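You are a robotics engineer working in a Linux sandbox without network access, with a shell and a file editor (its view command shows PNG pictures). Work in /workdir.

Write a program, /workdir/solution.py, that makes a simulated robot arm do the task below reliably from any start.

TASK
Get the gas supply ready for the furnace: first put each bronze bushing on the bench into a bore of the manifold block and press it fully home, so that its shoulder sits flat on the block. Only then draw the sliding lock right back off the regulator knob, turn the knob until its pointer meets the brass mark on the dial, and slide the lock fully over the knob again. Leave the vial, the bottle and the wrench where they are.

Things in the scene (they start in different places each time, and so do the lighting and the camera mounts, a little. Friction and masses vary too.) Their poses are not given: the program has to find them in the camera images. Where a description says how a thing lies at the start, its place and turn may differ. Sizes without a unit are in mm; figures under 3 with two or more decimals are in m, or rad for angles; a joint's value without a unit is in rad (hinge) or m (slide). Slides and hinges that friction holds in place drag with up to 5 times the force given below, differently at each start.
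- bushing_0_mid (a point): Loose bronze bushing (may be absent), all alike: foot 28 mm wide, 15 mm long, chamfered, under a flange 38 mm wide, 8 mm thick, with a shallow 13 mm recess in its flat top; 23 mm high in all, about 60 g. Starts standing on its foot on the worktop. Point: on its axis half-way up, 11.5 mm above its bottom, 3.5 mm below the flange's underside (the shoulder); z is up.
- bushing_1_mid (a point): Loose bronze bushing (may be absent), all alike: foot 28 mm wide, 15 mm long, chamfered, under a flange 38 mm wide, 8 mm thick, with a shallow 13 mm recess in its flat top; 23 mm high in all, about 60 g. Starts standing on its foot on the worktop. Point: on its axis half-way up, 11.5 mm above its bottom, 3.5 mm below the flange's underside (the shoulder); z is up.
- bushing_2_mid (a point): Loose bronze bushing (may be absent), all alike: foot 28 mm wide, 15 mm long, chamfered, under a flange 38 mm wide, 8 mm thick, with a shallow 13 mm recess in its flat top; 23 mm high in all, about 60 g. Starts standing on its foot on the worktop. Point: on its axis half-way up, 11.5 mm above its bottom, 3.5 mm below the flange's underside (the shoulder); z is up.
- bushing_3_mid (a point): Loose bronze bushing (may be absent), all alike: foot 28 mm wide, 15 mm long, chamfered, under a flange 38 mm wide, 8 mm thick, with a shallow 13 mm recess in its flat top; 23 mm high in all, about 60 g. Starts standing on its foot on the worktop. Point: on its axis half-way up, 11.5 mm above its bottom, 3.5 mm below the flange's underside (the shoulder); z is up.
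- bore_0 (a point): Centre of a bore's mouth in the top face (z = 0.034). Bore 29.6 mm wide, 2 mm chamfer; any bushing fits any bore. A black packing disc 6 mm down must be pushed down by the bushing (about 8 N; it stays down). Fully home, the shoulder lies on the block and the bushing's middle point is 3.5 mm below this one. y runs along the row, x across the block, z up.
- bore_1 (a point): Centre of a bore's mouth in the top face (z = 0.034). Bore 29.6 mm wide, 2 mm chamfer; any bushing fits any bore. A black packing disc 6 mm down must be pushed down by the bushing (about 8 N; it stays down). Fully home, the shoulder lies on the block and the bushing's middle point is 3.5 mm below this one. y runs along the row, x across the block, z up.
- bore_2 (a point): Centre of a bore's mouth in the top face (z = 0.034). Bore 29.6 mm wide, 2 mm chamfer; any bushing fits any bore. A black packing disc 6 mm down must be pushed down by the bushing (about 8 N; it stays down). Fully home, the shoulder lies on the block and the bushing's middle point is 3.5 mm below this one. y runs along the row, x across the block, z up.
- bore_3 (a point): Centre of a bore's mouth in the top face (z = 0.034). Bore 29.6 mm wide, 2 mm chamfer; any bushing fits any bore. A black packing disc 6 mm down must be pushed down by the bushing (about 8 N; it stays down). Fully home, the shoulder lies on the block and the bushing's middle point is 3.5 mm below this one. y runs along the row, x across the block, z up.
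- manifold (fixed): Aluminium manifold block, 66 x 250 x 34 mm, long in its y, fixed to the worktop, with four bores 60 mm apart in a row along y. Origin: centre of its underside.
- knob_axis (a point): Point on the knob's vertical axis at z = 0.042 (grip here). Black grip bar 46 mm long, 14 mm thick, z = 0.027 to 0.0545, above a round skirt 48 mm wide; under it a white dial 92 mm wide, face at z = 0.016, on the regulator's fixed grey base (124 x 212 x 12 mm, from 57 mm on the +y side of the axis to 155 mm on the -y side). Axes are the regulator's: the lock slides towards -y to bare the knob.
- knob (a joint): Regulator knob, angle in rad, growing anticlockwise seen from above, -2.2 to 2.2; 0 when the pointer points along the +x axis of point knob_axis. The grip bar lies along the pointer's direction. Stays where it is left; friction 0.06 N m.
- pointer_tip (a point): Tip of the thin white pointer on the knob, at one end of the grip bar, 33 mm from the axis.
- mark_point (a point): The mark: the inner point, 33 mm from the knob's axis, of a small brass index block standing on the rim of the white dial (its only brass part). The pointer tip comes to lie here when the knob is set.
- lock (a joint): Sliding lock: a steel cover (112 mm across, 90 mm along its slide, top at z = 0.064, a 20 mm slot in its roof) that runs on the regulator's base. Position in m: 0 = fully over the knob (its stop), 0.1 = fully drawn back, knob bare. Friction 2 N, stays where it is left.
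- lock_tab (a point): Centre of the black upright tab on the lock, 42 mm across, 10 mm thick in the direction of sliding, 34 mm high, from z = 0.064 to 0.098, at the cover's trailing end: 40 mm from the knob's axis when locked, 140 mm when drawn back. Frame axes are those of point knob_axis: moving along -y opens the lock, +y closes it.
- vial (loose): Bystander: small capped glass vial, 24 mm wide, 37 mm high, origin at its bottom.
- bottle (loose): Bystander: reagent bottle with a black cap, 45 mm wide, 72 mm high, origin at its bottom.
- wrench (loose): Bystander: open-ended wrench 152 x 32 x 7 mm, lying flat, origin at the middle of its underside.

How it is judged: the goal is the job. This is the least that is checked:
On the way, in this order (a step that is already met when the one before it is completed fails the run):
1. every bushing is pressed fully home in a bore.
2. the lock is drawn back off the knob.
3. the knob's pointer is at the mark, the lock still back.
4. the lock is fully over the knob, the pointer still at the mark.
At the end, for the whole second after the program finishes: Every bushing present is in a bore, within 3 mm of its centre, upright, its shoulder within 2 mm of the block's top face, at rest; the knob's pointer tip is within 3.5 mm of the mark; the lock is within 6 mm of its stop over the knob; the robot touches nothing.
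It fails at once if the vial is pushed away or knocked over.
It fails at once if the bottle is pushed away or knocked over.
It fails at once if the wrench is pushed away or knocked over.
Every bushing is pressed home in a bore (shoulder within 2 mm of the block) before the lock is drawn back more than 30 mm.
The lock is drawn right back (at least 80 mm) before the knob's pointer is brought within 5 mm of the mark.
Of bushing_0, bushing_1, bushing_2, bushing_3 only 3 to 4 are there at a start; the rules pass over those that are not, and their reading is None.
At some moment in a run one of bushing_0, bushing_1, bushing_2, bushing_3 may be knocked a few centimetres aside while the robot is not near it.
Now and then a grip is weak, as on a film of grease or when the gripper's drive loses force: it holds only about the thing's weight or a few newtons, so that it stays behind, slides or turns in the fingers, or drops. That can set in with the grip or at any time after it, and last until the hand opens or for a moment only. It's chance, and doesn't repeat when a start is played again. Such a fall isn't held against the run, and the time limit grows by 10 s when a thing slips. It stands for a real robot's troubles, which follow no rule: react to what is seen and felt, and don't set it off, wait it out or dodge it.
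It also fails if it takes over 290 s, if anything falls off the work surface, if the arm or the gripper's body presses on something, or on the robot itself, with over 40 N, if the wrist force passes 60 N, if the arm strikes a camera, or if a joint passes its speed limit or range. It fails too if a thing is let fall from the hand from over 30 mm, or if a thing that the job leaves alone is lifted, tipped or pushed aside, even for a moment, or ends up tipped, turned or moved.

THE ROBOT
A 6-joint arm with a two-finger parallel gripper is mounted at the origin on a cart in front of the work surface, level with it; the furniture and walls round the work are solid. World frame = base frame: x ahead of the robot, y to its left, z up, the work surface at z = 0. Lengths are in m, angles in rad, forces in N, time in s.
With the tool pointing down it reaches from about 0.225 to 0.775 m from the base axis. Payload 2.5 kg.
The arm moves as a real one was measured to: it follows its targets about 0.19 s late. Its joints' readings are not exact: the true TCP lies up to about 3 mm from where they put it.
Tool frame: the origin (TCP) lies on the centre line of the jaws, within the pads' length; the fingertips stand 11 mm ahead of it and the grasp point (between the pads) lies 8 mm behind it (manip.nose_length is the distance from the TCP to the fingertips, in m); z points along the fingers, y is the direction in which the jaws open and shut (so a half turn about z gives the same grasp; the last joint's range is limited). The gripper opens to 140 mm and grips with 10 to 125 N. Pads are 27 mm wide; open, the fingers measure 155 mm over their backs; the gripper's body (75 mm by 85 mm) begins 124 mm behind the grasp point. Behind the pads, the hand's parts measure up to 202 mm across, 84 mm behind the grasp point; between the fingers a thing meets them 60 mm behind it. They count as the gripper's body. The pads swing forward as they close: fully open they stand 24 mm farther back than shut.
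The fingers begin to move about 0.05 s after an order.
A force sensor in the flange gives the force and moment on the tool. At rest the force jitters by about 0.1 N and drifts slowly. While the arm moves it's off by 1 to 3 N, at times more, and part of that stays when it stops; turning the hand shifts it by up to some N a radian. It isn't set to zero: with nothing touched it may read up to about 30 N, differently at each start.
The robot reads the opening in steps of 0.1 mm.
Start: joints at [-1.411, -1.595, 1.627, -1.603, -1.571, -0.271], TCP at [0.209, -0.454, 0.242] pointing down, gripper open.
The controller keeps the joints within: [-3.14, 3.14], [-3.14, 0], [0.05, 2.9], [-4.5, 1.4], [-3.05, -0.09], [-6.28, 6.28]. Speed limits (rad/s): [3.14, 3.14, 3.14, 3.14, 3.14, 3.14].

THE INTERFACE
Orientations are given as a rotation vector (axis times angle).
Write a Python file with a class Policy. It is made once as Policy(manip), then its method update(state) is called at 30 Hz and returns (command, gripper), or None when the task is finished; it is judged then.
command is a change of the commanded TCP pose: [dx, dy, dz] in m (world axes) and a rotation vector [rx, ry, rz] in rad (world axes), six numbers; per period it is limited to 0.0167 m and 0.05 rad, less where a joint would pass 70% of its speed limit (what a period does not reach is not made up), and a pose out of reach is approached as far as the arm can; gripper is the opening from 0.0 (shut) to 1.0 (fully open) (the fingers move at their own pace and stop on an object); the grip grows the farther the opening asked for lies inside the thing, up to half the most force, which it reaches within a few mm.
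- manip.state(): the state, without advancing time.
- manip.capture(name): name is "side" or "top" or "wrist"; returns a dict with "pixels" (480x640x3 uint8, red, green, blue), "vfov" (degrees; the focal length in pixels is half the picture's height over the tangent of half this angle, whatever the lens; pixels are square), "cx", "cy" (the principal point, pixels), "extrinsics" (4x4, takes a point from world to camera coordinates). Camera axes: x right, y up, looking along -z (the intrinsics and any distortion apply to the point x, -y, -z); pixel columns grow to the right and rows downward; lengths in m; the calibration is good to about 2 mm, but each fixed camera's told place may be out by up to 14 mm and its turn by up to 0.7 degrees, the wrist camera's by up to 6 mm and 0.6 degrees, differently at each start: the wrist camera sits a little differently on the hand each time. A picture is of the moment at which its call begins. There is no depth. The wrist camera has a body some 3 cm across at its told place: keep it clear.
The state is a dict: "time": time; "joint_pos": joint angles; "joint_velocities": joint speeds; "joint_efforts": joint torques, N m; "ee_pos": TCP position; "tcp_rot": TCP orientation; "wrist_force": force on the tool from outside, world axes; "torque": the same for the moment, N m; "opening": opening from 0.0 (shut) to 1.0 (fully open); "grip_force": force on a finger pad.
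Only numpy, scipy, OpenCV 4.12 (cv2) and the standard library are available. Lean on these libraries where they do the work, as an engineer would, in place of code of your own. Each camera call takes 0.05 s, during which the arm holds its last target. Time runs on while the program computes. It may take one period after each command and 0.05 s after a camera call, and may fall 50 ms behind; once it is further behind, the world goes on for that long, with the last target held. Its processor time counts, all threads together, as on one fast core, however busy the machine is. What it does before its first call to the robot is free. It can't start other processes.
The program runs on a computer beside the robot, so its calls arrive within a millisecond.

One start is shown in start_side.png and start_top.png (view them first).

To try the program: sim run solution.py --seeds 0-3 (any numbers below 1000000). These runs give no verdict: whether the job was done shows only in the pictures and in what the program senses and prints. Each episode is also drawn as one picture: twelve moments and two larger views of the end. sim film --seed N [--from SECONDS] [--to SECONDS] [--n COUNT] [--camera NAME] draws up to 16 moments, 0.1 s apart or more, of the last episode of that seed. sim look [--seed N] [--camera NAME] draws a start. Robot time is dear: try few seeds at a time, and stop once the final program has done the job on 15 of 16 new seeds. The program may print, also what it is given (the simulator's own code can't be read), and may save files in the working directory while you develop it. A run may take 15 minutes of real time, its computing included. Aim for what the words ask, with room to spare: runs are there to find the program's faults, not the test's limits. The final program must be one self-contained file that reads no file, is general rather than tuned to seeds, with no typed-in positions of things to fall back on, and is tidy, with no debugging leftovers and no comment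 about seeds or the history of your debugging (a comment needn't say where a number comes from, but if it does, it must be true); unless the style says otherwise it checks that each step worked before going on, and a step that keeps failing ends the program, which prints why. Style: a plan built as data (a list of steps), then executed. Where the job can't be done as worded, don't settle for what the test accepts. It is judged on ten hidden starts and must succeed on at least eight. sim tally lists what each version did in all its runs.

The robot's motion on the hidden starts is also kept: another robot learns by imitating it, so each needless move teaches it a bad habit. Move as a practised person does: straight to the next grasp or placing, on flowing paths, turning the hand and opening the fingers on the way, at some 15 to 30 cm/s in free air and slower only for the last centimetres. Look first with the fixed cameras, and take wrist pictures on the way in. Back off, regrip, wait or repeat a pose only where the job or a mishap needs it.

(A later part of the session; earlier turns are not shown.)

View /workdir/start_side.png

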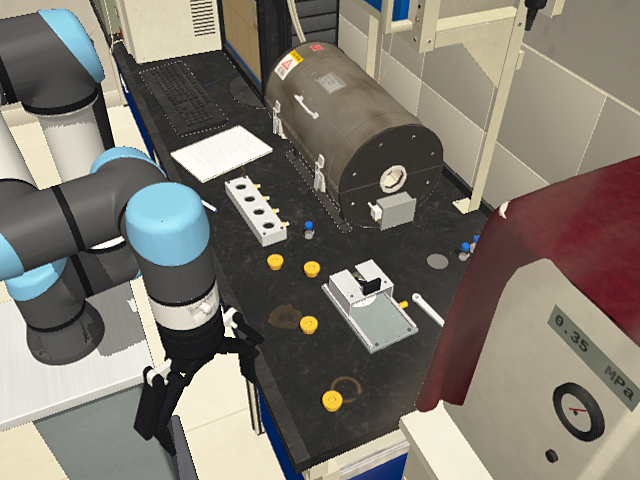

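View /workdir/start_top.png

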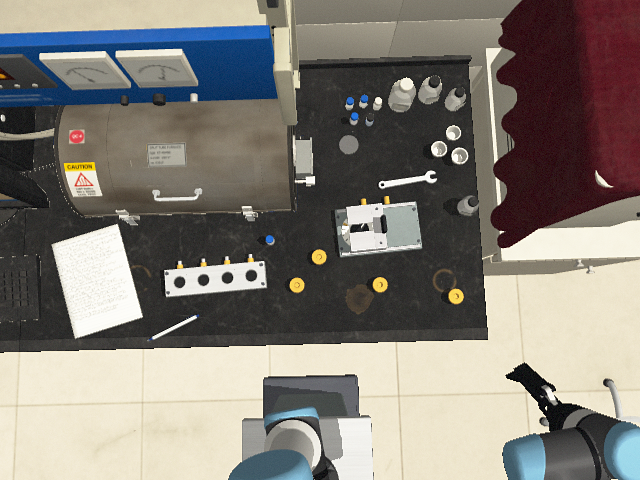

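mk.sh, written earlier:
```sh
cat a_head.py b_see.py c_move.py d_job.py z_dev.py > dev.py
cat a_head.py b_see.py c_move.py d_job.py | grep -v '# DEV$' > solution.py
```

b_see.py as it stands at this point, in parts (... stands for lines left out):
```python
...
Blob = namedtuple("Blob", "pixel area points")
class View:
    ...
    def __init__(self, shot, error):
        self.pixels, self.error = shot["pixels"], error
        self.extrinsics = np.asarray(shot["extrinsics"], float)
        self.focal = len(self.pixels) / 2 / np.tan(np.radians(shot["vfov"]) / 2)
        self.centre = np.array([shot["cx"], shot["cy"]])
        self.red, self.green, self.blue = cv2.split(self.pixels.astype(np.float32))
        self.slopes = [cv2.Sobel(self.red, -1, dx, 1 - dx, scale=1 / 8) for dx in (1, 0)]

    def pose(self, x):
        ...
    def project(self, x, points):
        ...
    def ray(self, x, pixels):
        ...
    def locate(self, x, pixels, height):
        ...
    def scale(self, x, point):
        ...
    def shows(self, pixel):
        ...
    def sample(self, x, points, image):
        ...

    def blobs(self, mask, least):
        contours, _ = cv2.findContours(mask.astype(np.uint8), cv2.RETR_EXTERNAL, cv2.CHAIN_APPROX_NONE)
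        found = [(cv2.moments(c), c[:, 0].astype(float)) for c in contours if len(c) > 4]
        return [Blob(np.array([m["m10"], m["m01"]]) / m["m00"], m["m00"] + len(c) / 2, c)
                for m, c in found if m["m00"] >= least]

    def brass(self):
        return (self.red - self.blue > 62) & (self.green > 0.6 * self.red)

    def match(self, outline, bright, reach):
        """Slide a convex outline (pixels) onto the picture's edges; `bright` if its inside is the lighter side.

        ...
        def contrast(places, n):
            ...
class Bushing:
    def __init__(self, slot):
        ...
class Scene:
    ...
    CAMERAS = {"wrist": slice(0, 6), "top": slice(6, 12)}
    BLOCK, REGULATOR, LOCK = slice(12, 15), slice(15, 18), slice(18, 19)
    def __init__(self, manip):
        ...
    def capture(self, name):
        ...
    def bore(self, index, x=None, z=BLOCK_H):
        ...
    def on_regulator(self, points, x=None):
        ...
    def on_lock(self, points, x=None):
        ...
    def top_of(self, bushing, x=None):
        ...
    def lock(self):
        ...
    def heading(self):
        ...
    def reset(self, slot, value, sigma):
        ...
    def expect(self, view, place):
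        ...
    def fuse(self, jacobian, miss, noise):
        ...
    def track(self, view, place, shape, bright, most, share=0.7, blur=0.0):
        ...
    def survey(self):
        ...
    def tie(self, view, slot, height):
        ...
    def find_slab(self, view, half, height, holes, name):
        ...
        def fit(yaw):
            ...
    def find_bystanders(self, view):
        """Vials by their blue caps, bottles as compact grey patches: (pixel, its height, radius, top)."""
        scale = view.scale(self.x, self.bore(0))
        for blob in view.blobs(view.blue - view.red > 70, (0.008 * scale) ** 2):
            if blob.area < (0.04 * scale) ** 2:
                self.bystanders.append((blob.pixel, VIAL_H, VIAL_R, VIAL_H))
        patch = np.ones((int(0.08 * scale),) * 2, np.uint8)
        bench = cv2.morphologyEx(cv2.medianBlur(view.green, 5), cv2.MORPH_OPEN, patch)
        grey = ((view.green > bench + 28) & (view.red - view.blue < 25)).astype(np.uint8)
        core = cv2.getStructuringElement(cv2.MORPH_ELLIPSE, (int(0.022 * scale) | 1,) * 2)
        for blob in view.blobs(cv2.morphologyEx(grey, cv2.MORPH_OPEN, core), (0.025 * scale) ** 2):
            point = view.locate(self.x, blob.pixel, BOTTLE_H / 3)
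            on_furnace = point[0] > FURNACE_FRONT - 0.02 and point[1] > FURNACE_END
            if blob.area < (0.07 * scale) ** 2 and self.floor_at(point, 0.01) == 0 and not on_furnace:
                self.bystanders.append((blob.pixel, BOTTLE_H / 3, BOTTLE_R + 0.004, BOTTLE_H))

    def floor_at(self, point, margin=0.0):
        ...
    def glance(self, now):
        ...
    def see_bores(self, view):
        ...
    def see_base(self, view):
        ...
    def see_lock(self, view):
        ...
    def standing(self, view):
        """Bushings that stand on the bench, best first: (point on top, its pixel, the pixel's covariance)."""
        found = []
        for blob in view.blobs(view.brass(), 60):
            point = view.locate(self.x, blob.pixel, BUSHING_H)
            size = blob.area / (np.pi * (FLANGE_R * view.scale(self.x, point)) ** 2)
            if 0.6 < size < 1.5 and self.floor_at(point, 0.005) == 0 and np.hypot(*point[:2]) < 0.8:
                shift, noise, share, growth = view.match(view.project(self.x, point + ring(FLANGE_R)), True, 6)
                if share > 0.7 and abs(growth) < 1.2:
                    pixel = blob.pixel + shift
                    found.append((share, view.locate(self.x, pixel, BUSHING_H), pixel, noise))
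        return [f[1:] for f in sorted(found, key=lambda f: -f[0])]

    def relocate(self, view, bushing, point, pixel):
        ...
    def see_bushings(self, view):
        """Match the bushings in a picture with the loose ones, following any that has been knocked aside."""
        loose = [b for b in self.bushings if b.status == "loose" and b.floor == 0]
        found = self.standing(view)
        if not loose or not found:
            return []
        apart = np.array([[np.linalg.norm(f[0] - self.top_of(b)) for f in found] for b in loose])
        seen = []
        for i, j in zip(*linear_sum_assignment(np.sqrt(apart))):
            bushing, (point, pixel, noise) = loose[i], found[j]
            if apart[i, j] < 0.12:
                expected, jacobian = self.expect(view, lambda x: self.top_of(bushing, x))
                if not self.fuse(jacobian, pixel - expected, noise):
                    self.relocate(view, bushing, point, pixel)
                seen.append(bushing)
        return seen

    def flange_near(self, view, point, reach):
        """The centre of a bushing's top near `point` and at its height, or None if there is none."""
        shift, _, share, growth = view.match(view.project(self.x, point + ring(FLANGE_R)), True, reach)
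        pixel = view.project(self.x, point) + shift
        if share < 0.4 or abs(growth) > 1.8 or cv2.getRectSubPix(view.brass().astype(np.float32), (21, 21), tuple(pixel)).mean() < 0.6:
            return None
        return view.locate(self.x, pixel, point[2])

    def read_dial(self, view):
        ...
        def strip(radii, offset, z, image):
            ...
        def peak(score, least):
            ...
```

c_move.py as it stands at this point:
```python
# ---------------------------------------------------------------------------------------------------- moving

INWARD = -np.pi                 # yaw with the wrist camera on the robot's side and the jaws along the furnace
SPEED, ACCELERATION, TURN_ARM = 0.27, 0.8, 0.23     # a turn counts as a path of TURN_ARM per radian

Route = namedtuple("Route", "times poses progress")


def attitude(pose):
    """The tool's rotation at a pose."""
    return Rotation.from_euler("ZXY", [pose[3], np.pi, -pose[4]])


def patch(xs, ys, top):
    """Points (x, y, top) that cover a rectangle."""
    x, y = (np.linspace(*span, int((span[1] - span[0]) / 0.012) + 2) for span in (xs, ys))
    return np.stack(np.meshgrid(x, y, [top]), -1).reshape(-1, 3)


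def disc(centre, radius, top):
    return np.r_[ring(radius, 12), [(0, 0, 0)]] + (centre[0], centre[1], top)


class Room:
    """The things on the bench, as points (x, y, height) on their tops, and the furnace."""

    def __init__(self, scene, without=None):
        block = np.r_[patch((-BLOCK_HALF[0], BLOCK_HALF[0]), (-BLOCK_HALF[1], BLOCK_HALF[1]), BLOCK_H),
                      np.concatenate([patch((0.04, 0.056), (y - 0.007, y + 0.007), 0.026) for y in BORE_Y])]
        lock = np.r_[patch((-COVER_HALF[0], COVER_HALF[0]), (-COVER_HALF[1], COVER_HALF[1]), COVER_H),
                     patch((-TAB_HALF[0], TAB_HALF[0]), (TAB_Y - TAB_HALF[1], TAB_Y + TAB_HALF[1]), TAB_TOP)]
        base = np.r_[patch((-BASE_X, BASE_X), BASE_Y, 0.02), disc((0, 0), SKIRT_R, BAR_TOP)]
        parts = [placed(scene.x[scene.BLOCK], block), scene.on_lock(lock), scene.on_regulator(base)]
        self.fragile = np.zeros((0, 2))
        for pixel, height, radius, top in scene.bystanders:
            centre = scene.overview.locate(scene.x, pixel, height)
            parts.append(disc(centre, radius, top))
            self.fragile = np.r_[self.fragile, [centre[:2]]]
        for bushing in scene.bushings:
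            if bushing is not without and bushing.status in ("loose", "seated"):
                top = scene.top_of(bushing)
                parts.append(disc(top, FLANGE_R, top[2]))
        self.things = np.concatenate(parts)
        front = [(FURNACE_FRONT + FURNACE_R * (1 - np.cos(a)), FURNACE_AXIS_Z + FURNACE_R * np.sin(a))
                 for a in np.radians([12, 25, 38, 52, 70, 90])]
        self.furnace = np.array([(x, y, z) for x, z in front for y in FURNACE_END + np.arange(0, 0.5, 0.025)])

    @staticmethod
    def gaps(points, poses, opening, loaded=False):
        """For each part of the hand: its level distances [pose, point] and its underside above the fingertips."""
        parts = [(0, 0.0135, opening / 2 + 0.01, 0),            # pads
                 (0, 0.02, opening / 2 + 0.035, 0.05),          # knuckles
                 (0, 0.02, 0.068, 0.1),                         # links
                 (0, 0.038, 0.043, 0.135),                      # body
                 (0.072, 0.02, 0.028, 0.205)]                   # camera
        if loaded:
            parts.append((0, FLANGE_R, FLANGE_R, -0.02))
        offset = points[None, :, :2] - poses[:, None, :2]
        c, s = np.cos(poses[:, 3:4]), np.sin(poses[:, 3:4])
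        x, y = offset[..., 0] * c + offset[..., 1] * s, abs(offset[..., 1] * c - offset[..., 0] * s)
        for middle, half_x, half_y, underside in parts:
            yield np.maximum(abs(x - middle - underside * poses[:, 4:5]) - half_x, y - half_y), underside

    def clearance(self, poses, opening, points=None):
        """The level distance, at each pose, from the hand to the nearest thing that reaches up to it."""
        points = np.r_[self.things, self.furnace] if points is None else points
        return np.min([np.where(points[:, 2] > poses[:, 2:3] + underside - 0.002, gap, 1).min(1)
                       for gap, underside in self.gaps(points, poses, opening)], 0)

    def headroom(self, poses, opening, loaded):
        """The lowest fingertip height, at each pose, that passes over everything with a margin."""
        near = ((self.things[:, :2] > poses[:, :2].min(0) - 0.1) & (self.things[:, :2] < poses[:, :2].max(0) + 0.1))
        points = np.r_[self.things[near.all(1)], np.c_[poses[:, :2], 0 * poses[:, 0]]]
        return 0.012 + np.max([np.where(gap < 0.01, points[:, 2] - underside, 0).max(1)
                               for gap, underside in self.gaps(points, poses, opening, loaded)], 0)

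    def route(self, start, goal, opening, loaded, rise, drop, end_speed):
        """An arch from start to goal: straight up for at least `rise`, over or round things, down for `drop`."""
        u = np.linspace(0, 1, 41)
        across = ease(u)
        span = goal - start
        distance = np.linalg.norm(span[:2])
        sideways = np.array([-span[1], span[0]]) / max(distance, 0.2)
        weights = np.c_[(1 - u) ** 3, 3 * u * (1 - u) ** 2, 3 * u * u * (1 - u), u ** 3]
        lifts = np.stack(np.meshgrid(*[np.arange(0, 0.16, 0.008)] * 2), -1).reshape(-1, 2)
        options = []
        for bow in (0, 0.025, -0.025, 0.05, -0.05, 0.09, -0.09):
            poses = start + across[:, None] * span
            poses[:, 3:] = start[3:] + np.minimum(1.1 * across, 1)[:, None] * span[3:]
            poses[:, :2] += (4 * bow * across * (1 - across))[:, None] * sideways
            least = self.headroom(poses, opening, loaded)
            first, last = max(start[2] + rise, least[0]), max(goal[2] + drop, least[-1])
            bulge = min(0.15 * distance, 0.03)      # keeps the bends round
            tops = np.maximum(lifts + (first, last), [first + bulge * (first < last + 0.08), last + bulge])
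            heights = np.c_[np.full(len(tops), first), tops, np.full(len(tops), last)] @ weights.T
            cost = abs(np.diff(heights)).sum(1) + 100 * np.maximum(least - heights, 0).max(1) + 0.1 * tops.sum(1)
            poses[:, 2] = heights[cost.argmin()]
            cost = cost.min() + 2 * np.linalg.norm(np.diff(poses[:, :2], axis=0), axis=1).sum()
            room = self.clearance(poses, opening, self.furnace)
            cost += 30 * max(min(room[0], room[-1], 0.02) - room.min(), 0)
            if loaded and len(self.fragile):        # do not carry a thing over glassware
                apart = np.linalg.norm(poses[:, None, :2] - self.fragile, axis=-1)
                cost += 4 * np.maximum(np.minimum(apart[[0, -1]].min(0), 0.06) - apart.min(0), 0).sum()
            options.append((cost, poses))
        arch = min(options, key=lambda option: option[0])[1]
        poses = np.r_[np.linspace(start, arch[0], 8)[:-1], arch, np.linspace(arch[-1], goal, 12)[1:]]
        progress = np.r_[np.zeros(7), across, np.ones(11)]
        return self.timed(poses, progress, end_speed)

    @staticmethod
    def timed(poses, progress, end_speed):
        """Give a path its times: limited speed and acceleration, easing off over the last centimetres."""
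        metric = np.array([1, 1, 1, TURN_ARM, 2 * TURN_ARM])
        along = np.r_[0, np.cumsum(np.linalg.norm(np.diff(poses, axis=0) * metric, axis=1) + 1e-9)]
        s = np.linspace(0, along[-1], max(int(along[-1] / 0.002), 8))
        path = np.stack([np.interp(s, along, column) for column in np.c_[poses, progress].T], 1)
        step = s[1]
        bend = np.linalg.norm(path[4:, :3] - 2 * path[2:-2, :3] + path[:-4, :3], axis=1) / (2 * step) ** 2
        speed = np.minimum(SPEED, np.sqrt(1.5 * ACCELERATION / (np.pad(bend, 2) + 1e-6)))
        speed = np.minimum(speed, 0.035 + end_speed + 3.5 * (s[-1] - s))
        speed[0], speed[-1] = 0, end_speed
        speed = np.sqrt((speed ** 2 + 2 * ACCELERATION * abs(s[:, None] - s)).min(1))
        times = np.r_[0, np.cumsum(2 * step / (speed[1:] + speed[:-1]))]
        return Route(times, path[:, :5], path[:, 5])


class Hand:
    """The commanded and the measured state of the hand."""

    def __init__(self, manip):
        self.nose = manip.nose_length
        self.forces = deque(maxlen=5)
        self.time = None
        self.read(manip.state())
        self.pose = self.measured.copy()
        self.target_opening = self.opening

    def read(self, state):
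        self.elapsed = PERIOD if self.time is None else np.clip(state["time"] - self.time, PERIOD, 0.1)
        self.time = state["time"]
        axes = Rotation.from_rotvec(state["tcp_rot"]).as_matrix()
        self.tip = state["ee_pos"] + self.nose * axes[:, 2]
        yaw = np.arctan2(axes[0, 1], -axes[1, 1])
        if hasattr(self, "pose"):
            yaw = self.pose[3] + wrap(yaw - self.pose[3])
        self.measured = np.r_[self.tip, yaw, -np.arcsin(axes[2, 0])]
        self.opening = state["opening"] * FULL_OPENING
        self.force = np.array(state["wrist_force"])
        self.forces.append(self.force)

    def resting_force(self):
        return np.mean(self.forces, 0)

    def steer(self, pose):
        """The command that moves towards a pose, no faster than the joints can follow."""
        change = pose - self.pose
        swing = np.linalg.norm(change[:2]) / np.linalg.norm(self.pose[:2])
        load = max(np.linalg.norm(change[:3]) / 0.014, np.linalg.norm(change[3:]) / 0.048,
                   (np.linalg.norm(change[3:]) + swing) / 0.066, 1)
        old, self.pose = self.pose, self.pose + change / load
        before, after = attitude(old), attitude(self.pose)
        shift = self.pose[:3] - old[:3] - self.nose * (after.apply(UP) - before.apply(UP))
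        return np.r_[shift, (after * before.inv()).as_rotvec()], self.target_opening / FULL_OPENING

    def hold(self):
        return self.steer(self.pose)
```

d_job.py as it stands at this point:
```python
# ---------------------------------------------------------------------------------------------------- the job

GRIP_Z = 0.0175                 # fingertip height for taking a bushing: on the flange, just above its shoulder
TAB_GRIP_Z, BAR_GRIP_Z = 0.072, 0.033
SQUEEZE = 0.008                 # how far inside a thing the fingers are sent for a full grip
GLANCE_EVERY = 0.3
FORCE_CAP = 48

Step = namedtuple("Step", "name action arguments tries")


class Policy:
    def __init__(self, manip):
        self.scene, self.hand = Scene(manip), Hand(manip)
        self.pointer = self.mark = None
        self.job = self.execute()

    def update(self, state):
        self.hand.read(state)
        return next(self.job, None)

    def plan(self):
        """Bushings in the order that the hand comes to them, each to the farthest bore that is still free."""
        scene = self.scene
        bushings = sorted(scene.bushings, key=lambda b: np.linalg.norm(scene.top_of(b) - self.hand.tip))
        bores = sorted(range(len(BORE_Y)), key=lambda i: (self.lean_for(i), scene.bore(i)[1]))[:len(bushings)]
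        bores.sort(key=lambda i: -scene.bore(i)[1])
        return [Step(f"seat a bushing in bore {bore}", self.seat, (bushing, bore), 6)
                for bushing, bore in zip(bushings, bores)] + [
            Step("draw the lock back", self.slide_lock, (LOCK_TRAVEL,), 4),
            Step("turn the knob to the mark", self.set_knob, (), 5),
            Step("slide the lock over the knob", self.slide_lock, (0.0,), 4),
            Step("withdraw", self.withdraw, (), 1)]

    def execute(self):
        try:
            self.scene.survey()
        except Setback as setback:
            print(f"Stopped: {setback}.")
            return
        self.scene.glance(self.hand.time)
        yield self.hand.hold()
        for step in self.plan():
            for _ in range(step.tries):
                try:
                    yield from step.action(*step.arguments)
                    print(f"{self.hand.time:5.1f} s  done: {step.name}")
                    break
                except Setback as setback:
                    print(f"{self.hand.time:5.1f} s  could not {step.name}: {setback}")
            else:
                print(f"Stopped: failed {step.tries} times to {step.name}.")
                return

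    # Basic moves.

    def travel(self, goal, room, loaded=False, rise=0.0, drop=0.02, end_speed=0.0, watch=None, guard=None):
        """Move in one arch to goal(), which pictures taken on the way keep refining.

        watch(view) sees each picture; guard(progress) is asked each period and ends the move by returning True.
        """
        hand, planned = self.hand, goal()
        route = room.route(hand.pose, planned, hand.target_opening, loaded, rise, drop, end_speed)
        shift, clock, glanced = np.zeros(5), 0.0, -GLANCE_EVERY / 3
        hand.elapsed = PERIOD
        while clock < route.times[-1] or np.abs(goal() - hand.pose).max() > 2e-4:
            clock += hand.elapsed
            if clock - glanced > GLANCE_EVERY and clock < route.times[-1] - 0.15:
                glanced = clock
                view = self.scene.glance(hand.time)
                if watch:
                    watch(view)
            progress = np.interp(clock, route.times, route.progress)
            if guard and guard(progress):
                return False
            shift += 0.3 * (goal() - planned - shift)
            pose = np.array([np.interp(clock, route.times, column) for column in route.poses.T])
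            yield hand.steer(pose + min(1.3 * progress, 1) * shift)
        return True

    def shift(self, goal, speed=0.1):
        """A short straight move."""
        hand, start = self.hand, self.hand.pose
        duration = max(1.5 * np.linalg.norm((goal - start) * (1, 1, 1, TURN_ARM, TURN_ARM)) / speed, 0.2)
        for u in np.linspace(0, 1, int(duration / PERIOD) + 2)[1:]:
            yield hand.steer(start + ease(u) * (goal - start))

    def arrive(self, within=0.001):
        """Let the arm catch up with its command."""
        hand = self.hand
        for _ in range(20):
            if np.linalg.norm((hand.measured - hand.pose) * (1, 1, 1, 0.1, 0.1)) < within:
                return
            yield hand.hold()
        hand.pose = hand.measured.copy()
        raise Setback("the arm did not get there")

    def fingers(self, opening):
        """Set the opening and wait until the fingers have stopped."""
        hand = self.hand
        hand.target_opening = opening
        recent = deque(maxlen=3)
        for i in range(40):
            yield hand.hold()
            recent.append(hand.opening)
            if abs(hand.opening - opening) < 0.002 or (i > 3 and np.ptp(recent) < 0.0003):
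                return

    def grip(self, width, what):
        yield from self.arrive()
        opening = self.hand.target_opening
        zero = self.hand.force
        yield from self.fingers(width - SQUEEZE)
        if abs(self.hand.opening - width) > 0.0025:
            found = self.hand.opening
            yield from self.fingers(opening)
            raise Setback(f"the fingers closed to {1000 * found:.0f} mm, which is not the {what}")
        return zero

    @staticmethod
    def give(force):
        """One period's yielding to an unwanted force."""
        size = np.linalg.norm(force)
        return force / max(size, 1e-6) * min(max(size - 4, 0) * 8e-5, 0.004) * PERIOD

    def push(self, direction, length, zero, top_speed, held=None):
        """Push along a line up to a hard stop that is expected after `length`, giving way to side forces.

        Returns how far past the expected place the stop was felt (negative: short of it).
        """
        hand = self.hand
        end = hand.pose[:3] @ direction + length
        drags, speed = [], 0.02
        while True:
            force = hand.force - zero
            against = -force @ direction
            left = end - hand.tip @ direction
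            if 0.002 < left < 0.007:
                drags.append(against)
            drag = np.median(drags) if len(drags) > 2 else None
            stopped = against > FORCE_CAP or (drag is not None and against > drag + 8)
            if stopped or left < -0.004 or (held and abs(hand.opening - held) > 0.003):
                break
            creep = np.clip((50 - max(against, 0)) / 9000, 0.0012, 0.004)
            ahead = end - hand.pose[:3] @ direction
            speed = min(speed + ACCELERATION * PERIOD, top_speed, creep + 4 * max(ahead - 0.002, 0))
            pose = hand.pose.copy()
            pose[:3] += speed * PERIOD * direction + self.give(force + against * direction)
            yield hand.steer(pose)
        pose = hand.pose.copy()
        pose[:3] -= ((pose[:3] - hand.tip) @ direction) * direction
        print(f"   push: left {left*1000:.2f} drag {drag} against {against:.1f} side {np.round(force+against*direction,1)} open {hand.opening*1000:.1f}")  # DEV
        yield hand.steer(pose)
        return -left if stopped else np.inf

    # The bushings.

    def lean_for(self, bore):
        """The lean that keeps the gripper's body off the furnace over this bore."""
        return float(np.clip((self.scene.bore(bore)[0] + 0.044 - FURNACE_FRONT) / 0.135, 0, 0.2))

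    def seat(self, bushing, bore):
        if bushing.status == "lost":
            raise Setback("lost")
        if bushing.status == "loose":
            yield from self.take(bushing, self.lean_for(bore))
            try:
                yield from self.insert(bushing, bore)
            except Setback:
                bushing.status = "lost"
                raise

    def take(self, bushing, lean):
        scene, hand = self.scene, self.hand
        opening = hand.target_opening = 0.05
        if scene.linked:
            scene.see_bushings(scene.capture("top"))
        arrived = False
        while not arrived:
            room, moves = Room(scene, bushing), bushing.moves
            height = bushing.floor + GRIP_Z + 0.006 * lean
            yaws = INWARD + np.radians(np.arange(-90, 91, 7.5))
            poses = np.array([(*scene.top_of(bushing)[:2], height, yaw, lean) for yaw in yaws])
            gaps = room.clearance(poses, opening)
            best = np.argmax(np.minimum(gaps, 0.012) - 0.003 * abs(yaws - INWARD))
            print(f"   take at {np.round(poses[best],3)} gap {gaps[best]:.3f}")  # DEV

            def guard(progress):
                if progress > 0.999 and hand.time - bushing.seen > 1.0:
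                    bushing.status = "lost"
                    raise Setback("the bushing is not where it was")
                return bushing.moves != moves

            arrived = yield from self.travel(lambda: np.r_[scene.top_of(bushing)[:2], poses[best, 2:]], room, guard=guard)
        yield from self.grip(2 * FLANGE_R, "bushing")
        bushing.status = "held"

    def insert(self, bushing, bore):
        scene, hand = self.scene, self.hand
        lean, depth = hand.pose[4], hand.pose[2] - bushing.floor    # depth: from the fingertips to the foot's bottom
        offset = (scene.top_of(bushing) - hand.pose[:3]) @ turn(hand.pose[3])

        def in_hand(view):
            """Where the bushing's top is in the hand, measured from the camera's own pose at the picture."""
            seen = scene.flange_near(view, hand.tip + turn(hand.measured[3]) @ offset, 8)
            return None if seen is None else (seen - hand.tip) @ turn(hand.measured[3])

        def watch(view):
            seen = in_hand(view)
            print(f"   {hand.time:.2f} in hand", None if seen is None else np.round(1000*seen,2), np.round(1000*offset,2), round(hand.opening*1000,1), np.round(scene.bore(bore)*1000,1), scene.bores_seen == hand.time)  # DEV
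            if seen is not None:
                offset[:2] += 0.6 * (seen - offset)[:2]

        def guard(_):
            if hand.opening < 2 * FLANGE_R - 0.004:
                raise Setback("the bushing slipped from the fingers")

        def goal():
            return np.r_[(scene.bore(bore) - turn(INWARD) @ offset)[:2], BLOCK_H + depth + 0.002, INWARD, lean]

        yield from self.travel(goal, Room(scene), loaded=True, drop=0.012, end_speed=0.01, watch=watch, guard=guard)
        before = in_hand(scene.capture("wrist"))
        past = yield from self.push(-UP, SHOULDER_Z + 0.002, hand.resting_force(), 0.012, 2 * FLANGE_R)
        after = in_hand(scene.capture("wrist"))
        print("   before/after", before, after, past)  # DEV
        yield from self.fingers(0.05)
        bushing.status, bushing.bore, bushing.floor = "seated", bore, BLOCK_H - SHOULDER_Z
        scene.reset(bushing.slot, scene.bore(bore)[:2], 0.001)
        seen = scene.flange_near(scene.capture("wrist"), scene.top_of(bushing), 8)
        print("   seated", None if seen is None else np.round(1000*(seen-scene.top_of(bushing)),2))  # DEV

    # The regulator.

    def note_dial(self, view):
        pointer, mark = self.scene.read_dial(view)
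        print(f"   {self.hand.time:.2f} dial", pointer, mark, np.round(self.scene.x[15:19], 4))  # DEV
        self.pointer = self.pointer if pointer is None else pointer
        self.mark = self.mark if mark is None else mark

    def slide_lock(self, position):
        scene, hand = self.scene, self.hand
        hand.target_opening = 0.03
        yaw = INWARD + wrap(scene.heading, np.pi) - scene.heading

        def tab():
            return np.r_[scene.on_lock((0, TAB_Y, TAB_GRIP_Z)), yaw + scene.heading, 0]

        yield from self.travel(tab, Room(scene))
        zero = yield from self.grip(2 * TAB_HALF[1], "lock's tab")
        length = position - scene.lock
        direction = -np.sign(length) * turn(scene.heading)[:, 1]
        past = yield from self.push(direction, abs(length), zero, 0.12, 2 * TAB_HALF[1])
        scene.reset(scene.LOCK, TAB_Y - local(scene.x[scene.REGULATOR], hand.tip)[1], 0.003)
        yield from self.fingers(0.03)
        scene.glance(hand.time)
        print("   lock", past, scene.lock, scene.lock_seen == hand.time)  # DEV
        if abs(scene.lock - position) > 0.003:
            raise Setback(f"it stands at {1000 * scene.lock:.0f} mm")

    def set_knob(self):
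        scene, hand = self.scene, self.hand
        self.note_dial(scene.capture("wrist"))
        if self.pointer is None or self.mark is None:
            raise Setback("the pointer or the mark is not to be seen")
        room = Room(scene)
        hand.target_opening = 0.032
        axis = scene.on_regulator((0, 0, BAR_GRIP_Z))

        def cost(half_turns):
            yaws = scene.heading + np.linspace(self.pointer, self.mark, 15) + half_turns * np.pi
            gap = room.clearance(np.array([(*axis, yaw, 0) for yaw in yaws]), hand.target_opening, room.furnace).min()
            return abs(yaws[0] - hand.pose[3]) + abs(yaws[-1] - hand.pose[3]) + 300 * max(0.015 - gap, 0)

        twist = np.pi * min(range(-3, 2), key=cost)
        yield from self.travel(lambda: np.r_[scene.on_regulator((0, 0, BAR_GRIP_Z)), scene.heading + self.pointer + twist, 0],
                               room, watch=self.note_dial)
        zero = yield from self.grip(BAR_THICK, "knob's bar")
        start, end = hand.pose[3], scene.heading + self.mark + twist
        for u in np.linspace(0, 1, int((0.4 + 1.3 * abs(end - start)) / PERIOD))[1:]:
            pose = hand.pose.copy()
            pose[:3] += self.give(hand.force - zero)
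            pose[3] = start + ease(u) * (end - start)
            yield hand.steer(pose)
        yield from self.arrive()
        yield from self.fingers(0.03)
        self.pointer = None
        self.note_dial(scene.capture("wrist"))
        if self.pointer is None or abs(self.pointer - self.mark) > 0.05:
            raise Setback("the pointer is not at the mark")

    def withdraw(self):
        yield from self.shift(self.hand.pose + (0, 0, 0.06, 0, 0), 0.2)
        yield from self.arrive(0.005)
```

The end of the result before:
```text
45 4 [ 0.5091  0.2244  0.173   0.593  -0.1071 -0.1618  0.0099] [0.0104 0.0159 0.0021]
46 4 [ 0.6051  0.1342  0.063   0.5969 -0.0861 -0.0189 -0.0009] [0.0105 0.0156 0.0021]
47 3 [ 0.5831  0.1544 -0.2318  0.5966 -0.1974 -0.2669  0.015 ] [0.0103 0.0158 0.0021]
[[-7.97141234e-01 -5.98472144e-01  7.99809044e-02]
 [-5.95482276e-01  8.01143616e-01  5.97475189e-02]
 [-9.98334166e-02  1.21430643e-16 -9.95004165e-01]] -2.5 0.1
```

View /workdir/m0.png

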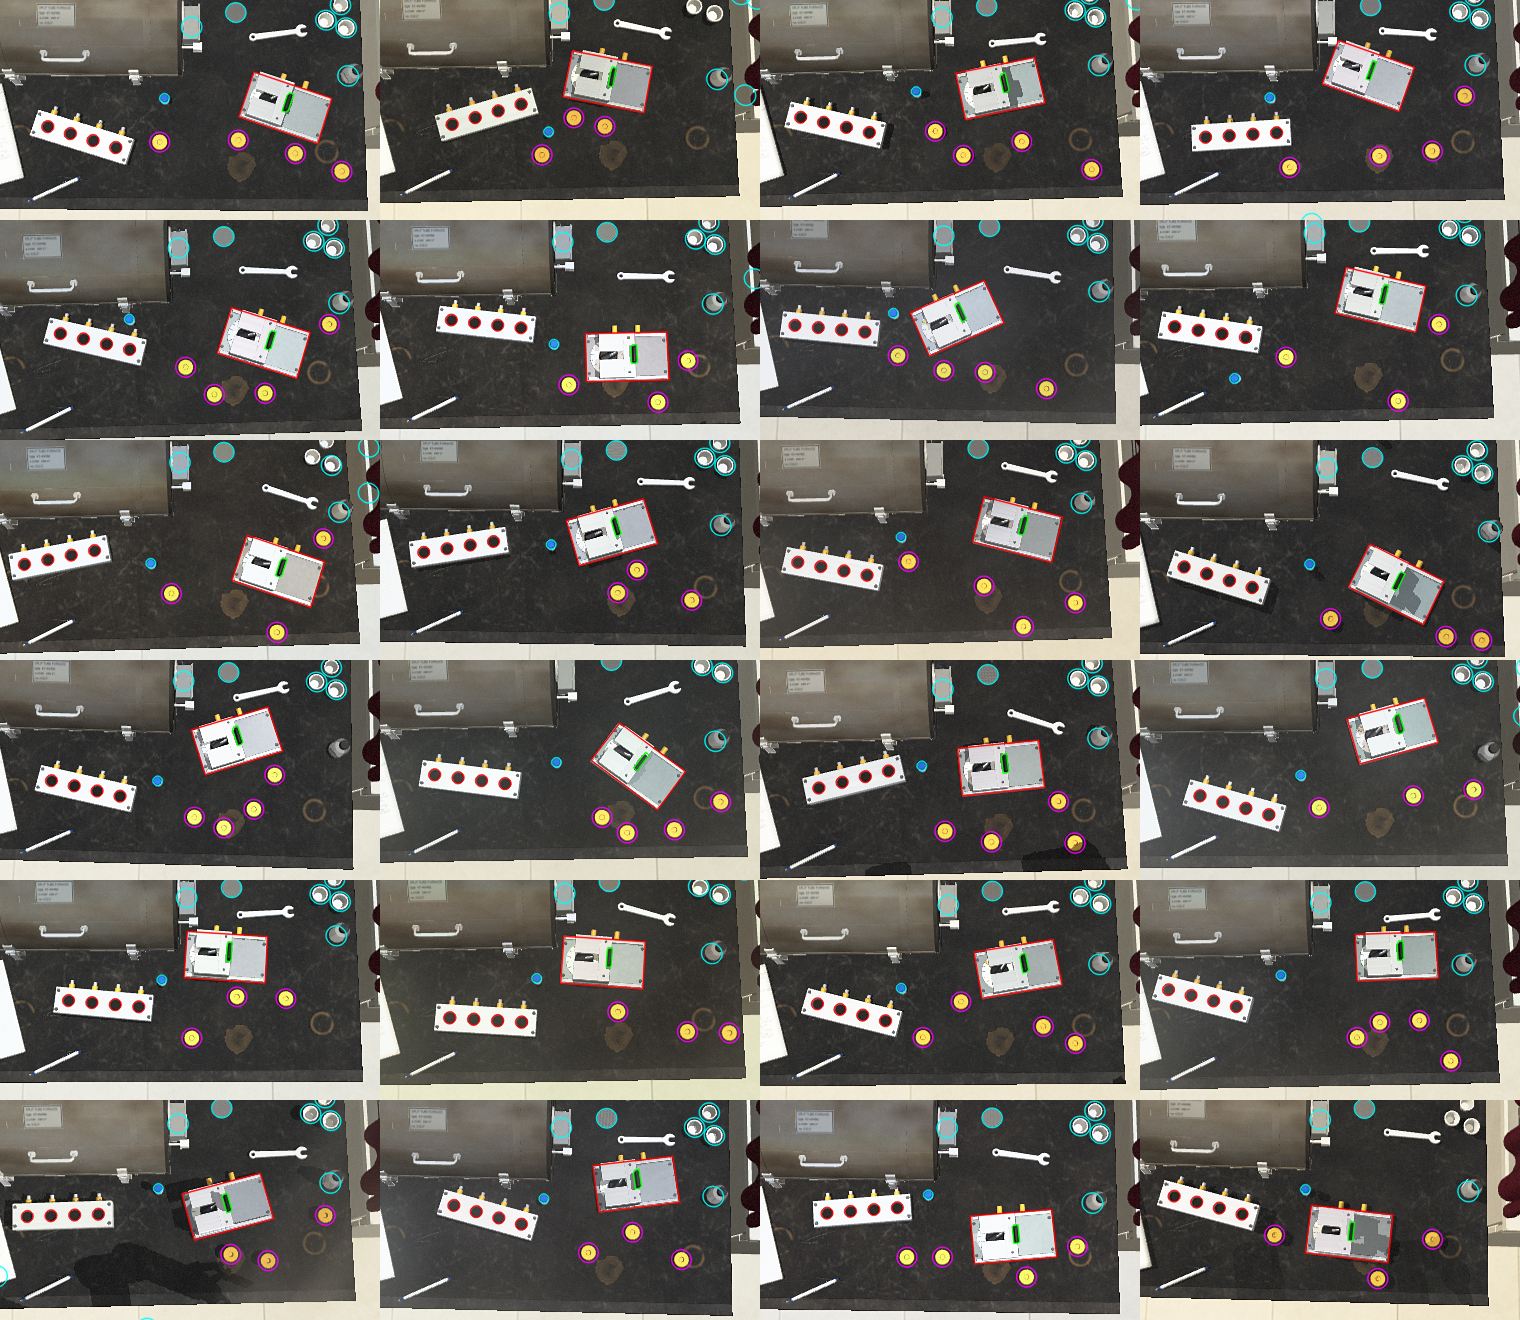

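```bash
cd /workdir; sim run dev.py --seeds 5; python3 -c "
import cv2,numpy as np
I=[cv2.resize(cv2.imread(f'L/t{k}.png')[170:250,430:510],(400,400),interpolation=0) for k in (12,15,24,1)]
cv2.imwrite('m0.png',np.hstack(I)); print(cv2.imread('L/t12.png')[205:232:2,445:475:2,1])"
```

View /workdir/m0.png

```text
seed 5: ran (4.59 s, 0.17 s of it while the program computed)
  peaks (forces smoothed over 0.04 s; joint_speed as a share of its limit): {'wrist_N': 0.94, 'joint_speed': 0.44}
  printed:
       take at [ 0.391 -0.25   0.018 -3.142  0.051] gap 0.043
      3.1 s  could not seat a bushing in bore 2: the bushing is not where it was
      3.1 s  could not seat a bushing in bore 2: lost
      3.1 s  could not seat a bushing in bore 2: lost
      3.1 s  could not seat a bushing in bore 2: lost
      3.1 s  could not seat a bushing in bore 2: lost
      3.1 s  could not seat a bushing in bore 2: lost
    Stopped: failed 6 times to seat a bushing in bore 2.
    d/run_597548.pkl [-0.      0.0038 -0.0009  0.002  -0.0017  0.0012]
seed 5 drawn, picture: /workdir/pics/film_4_5.png
1 run
[[ 58  67  61  59  50  53  53  48  53  52  46  50  47  32  89]
 [ 52  63  59  58  58  53  48  49  42  58  47  48  52  32  86]
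 [ 63  53  53  50  50  52  79 118 134 133  93  44  48  23  89]
 [ 60  60  49  53  35  90 136 125  61  60  65  67  49  32  91]
 [ 56  53  28  77 128 145 180  84  61  67  65  59  51  33  88]
 [ 54  34  60 124 126 163 172  20  59  62  58  66  72  31  87]
 [ 53  26 129 124 129 157 180  92  37  66  62  54 122  41  90]
 [ 52  31  83  79 123 129 178 181 130  45  70 106  94  28  90]
 [ 37  24  97  89  96 144 156 177 178 186 131 106  50  37  90]
 [ 56  29  45  90  91 116 143 149 143 133  83  58  45  63  87]
 [ 57  49  26  79 103  91 150 147 112  59  50  51  51  58  89]
 [ 53  49  48  47  34  90  86  80  48  54  53  53  50  46  90]
 [ 51  52  50  43  48  48  52  57  41  54  50  48  51  44  87]
 [ 47  54  51  44  49  54  59  58  53  48  49  55  47  47  88]]
```

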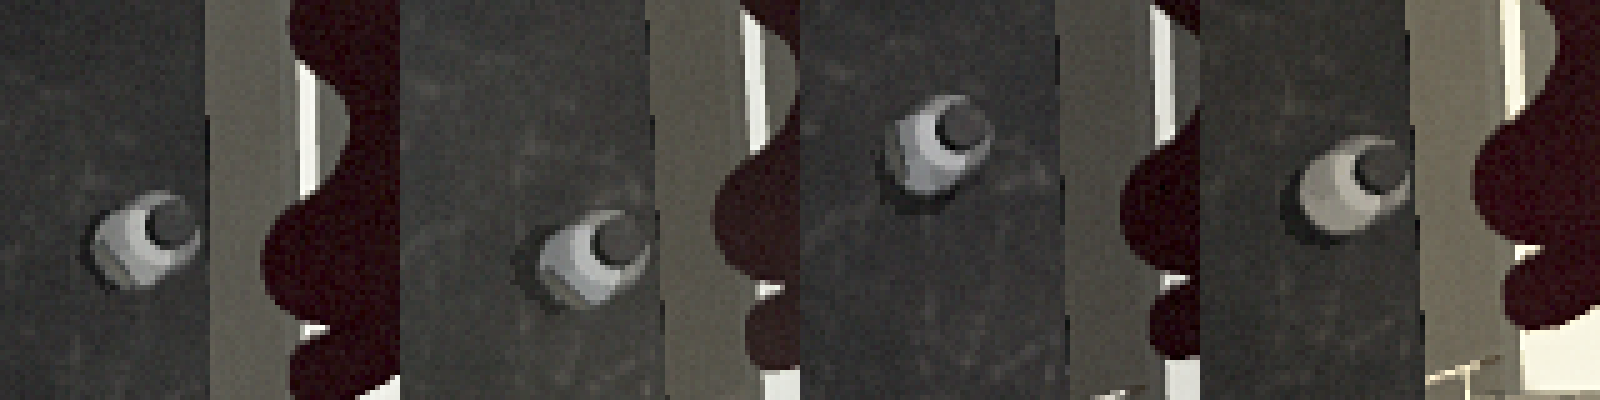

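```bash
cd /workdir; sed -i 's/(int(0.022 \* scale) | 1,)/(int(0.016 * scale) | 1,)/; s/core), (0.025 \* scale) \*\* 2)/core), (0.022 * scale) ** 2)/; s/bench + 28/bench + 24/' b_see.py
cat > show.py <<'E'
import sys,pickle,cv2,numpy as np
log,pics=pickle.load(open(sys.argv[1],'rb')); a,b=float(sys.argv[2]),float(sys.argv[3]); sc=float(sys.argv[4]) if len(sys.argv)>4 else .6
I=[]
for i,p in enumerate(pics):
    if a<=p['t']<=b:
        im=p['pixels'][...,::-1].copy()
        if sc<0: im=im[170:370,230:430]; im=cv2.resize(im,None,fx=-sc,fy=-sc)
        else: im=cv2.resize(im,None,fx=sc,fy=sc,interpolation=cv2.INTER_AREA)
        cv2.putText(im,f"{i} {p['t']:.2f} z{p['pose'][2]*1000:.0f}",(5,18),0,.55,(0,0,255),2); I.append(im)
n=max(1,1950//I[0].shape[1]); n=min(n,len(I))
while len(I)%n: I.append(I[0]*0)
cv2.imwrite('m0.png',np.vstack([np.hstack(I[i:i+n]) for i in range(0,len(I),n)]))
E
python3 show.py d/run_597548.pkl 0 5
```

View /workdir/m0.png

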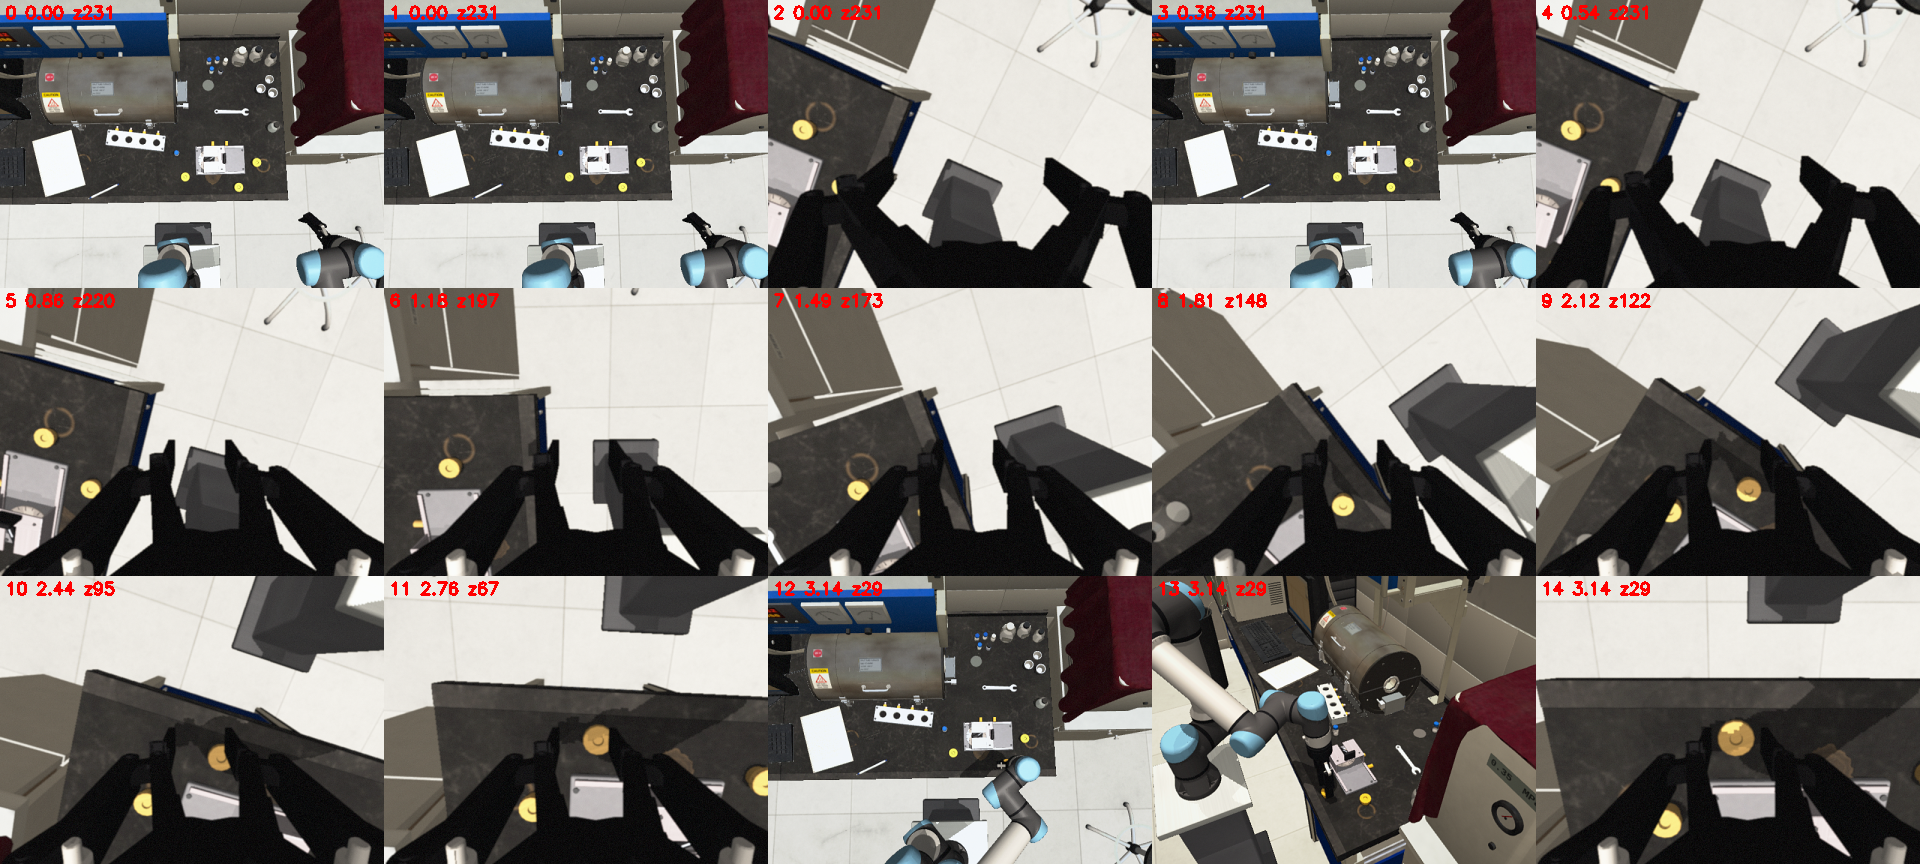

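```bash
cd /workdir; cat > ed.py <<'E'
def sub(fn,a,b,n=1):
    s=open(fn).read(); assert s.count(a)>=1,(fn,a); assert n==0 or s.count(a)==n,(s.count(a),a); open(fn,'w').write(s.replace(a,b))
def between(fn,a,b,new):
    s=open(fn).read(); i=s.index(a); j=s.index(b,i) if b else len(s); open(fn,'w').write(s[:i]+new+s[j:])
E
python3 - <<'E'
from ed import *
sub('c_move.py',"[first + bulge * (first < last + 0.08), last + bulge])","[first + bulge * (first < last + 0.08),\n                                                      last + max(bulge, 0.6 * (first - last))])")
between('b_see.py',"        if not loose or not found:","    def flange_near","""        apart = np.array([np.linalg.norm(f[0] - self.top_of(b)) for b in loose for f in found])
        apart = apart.reshape(len(loose), len(found))
        # One that a finger partly hides is still where it was.
        seen = [b for b, row in zip(loose, apart) if (row > FLANGE_R).all()
                and view.brass_at(view.project(self.x, self.top_of(b)))
                and self.track(view, lambda x: self.top_of(b, x), ring(FLANGE_R), True, 8, 0.5, 0.3)]
        apart[[b in seen for b in loose]] = 1
        for i, j in zip(*linear_sum_assignment(np.sqrt(apart))):
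            bushing, (point, pixel, noise) = loose[i], found[j]
            if apart[i, j] < 0.12:
                expected, jacobian = self.expect(view, lambda x: self.top_of(bushing, x))
                if not self.fuse(jacobian, pixel - expected, noise):
                    self.relocate(view, bushing, point, pixel)
                seen.append(bushing)
        return seen

""")
between('b_see.py',"    def brass(self)","    def match",'''    def brass_at(self, pixel):
        return self.shows(pixel) and cv2.getRectSubPix(self.brass, (7, 7), tuple(pixel)).mean() > 0.5

''')
sub('b_see.py',"        self.slopes =","        self.brass = ((self.red - self.blue > 62) & (self.green > 0.6 * self.red)).astype(np.float32)\n        self.slopes =")
sub('b_see.py',"view.blobs(view.brass(), 60)","view.blobs(view.brass, 60)")
sub('b_see.py',"cv2.getRectSubPix(view.brass().astype(np.float32), (21, 21), tuple(pixel)).mean() < 0.6","not view.brass_at(pixel)")
sub('d_job.py',"poses[best, 2:]], room, guard=guard)","poses[best, 2:]], room,\n                                             drop=0.03, guard=guard)")
E
sh mk.sh; sim run dev.py --seeds 5
```

```text
seed 5: ran (12.4 s, 0.12 s of it while the program computed)
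  peaks (forces smoothed over 0.04 s; joint_speed as a share of its limit): {'wrist_N': 12.67, 'joint_speed': 0.44}
  printed:
       take at [ 0.391 -0.25   0.018 -3.142  0.052] gap 0.043
      3.9 s  could not seat a bushing in bore 2: the fingers closed to 33 mm, which is not the bushing
       take at [ 0.389 -0.246  0.018 -3.142  0.032] gap 0.043
      5.3 s  could not seat a bushing in bore 2: the fingers closed to 33 mm, which is not the bushing
       take at [ 0.389 -0.246  0.018 -3.142  0.031] gap 0.043
      6.7 s  could not seat a bushing in bore 2: the fingers closed to 33 mm, which is not the bushing
       take at [ 0.389 -0.246  0.018 -3.142  0.03 ] gap 0.043
      8.1 s  could not seat a bushing in bore 2: the fingers closed to 33 mm, which is not the bushing
       take at [ 0.389 -0.246  0.018 -3.142  0.03 ] gap 0.043
      9.5 s  could not seat a bushing in bore 2: the fingers closed to 33 mm, which is not the bushing
       take at [ 0.389 -0.246  0.018 -3.142  0.029] gap 0.043
     10.9 s  could not seat a bushing in bore 2: the fingers closed to 33 mm, which is not the bushing
    Stopped: failed 6 times to seat a bushing in bore 2.
    d/run_595912.pkl [-0.0001  0.0028 -0.0003  0.0041 -0.0017  0.001 ]
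seed 5 drawn, picture: /workdir/pics/film_5_5.png
1 run
```

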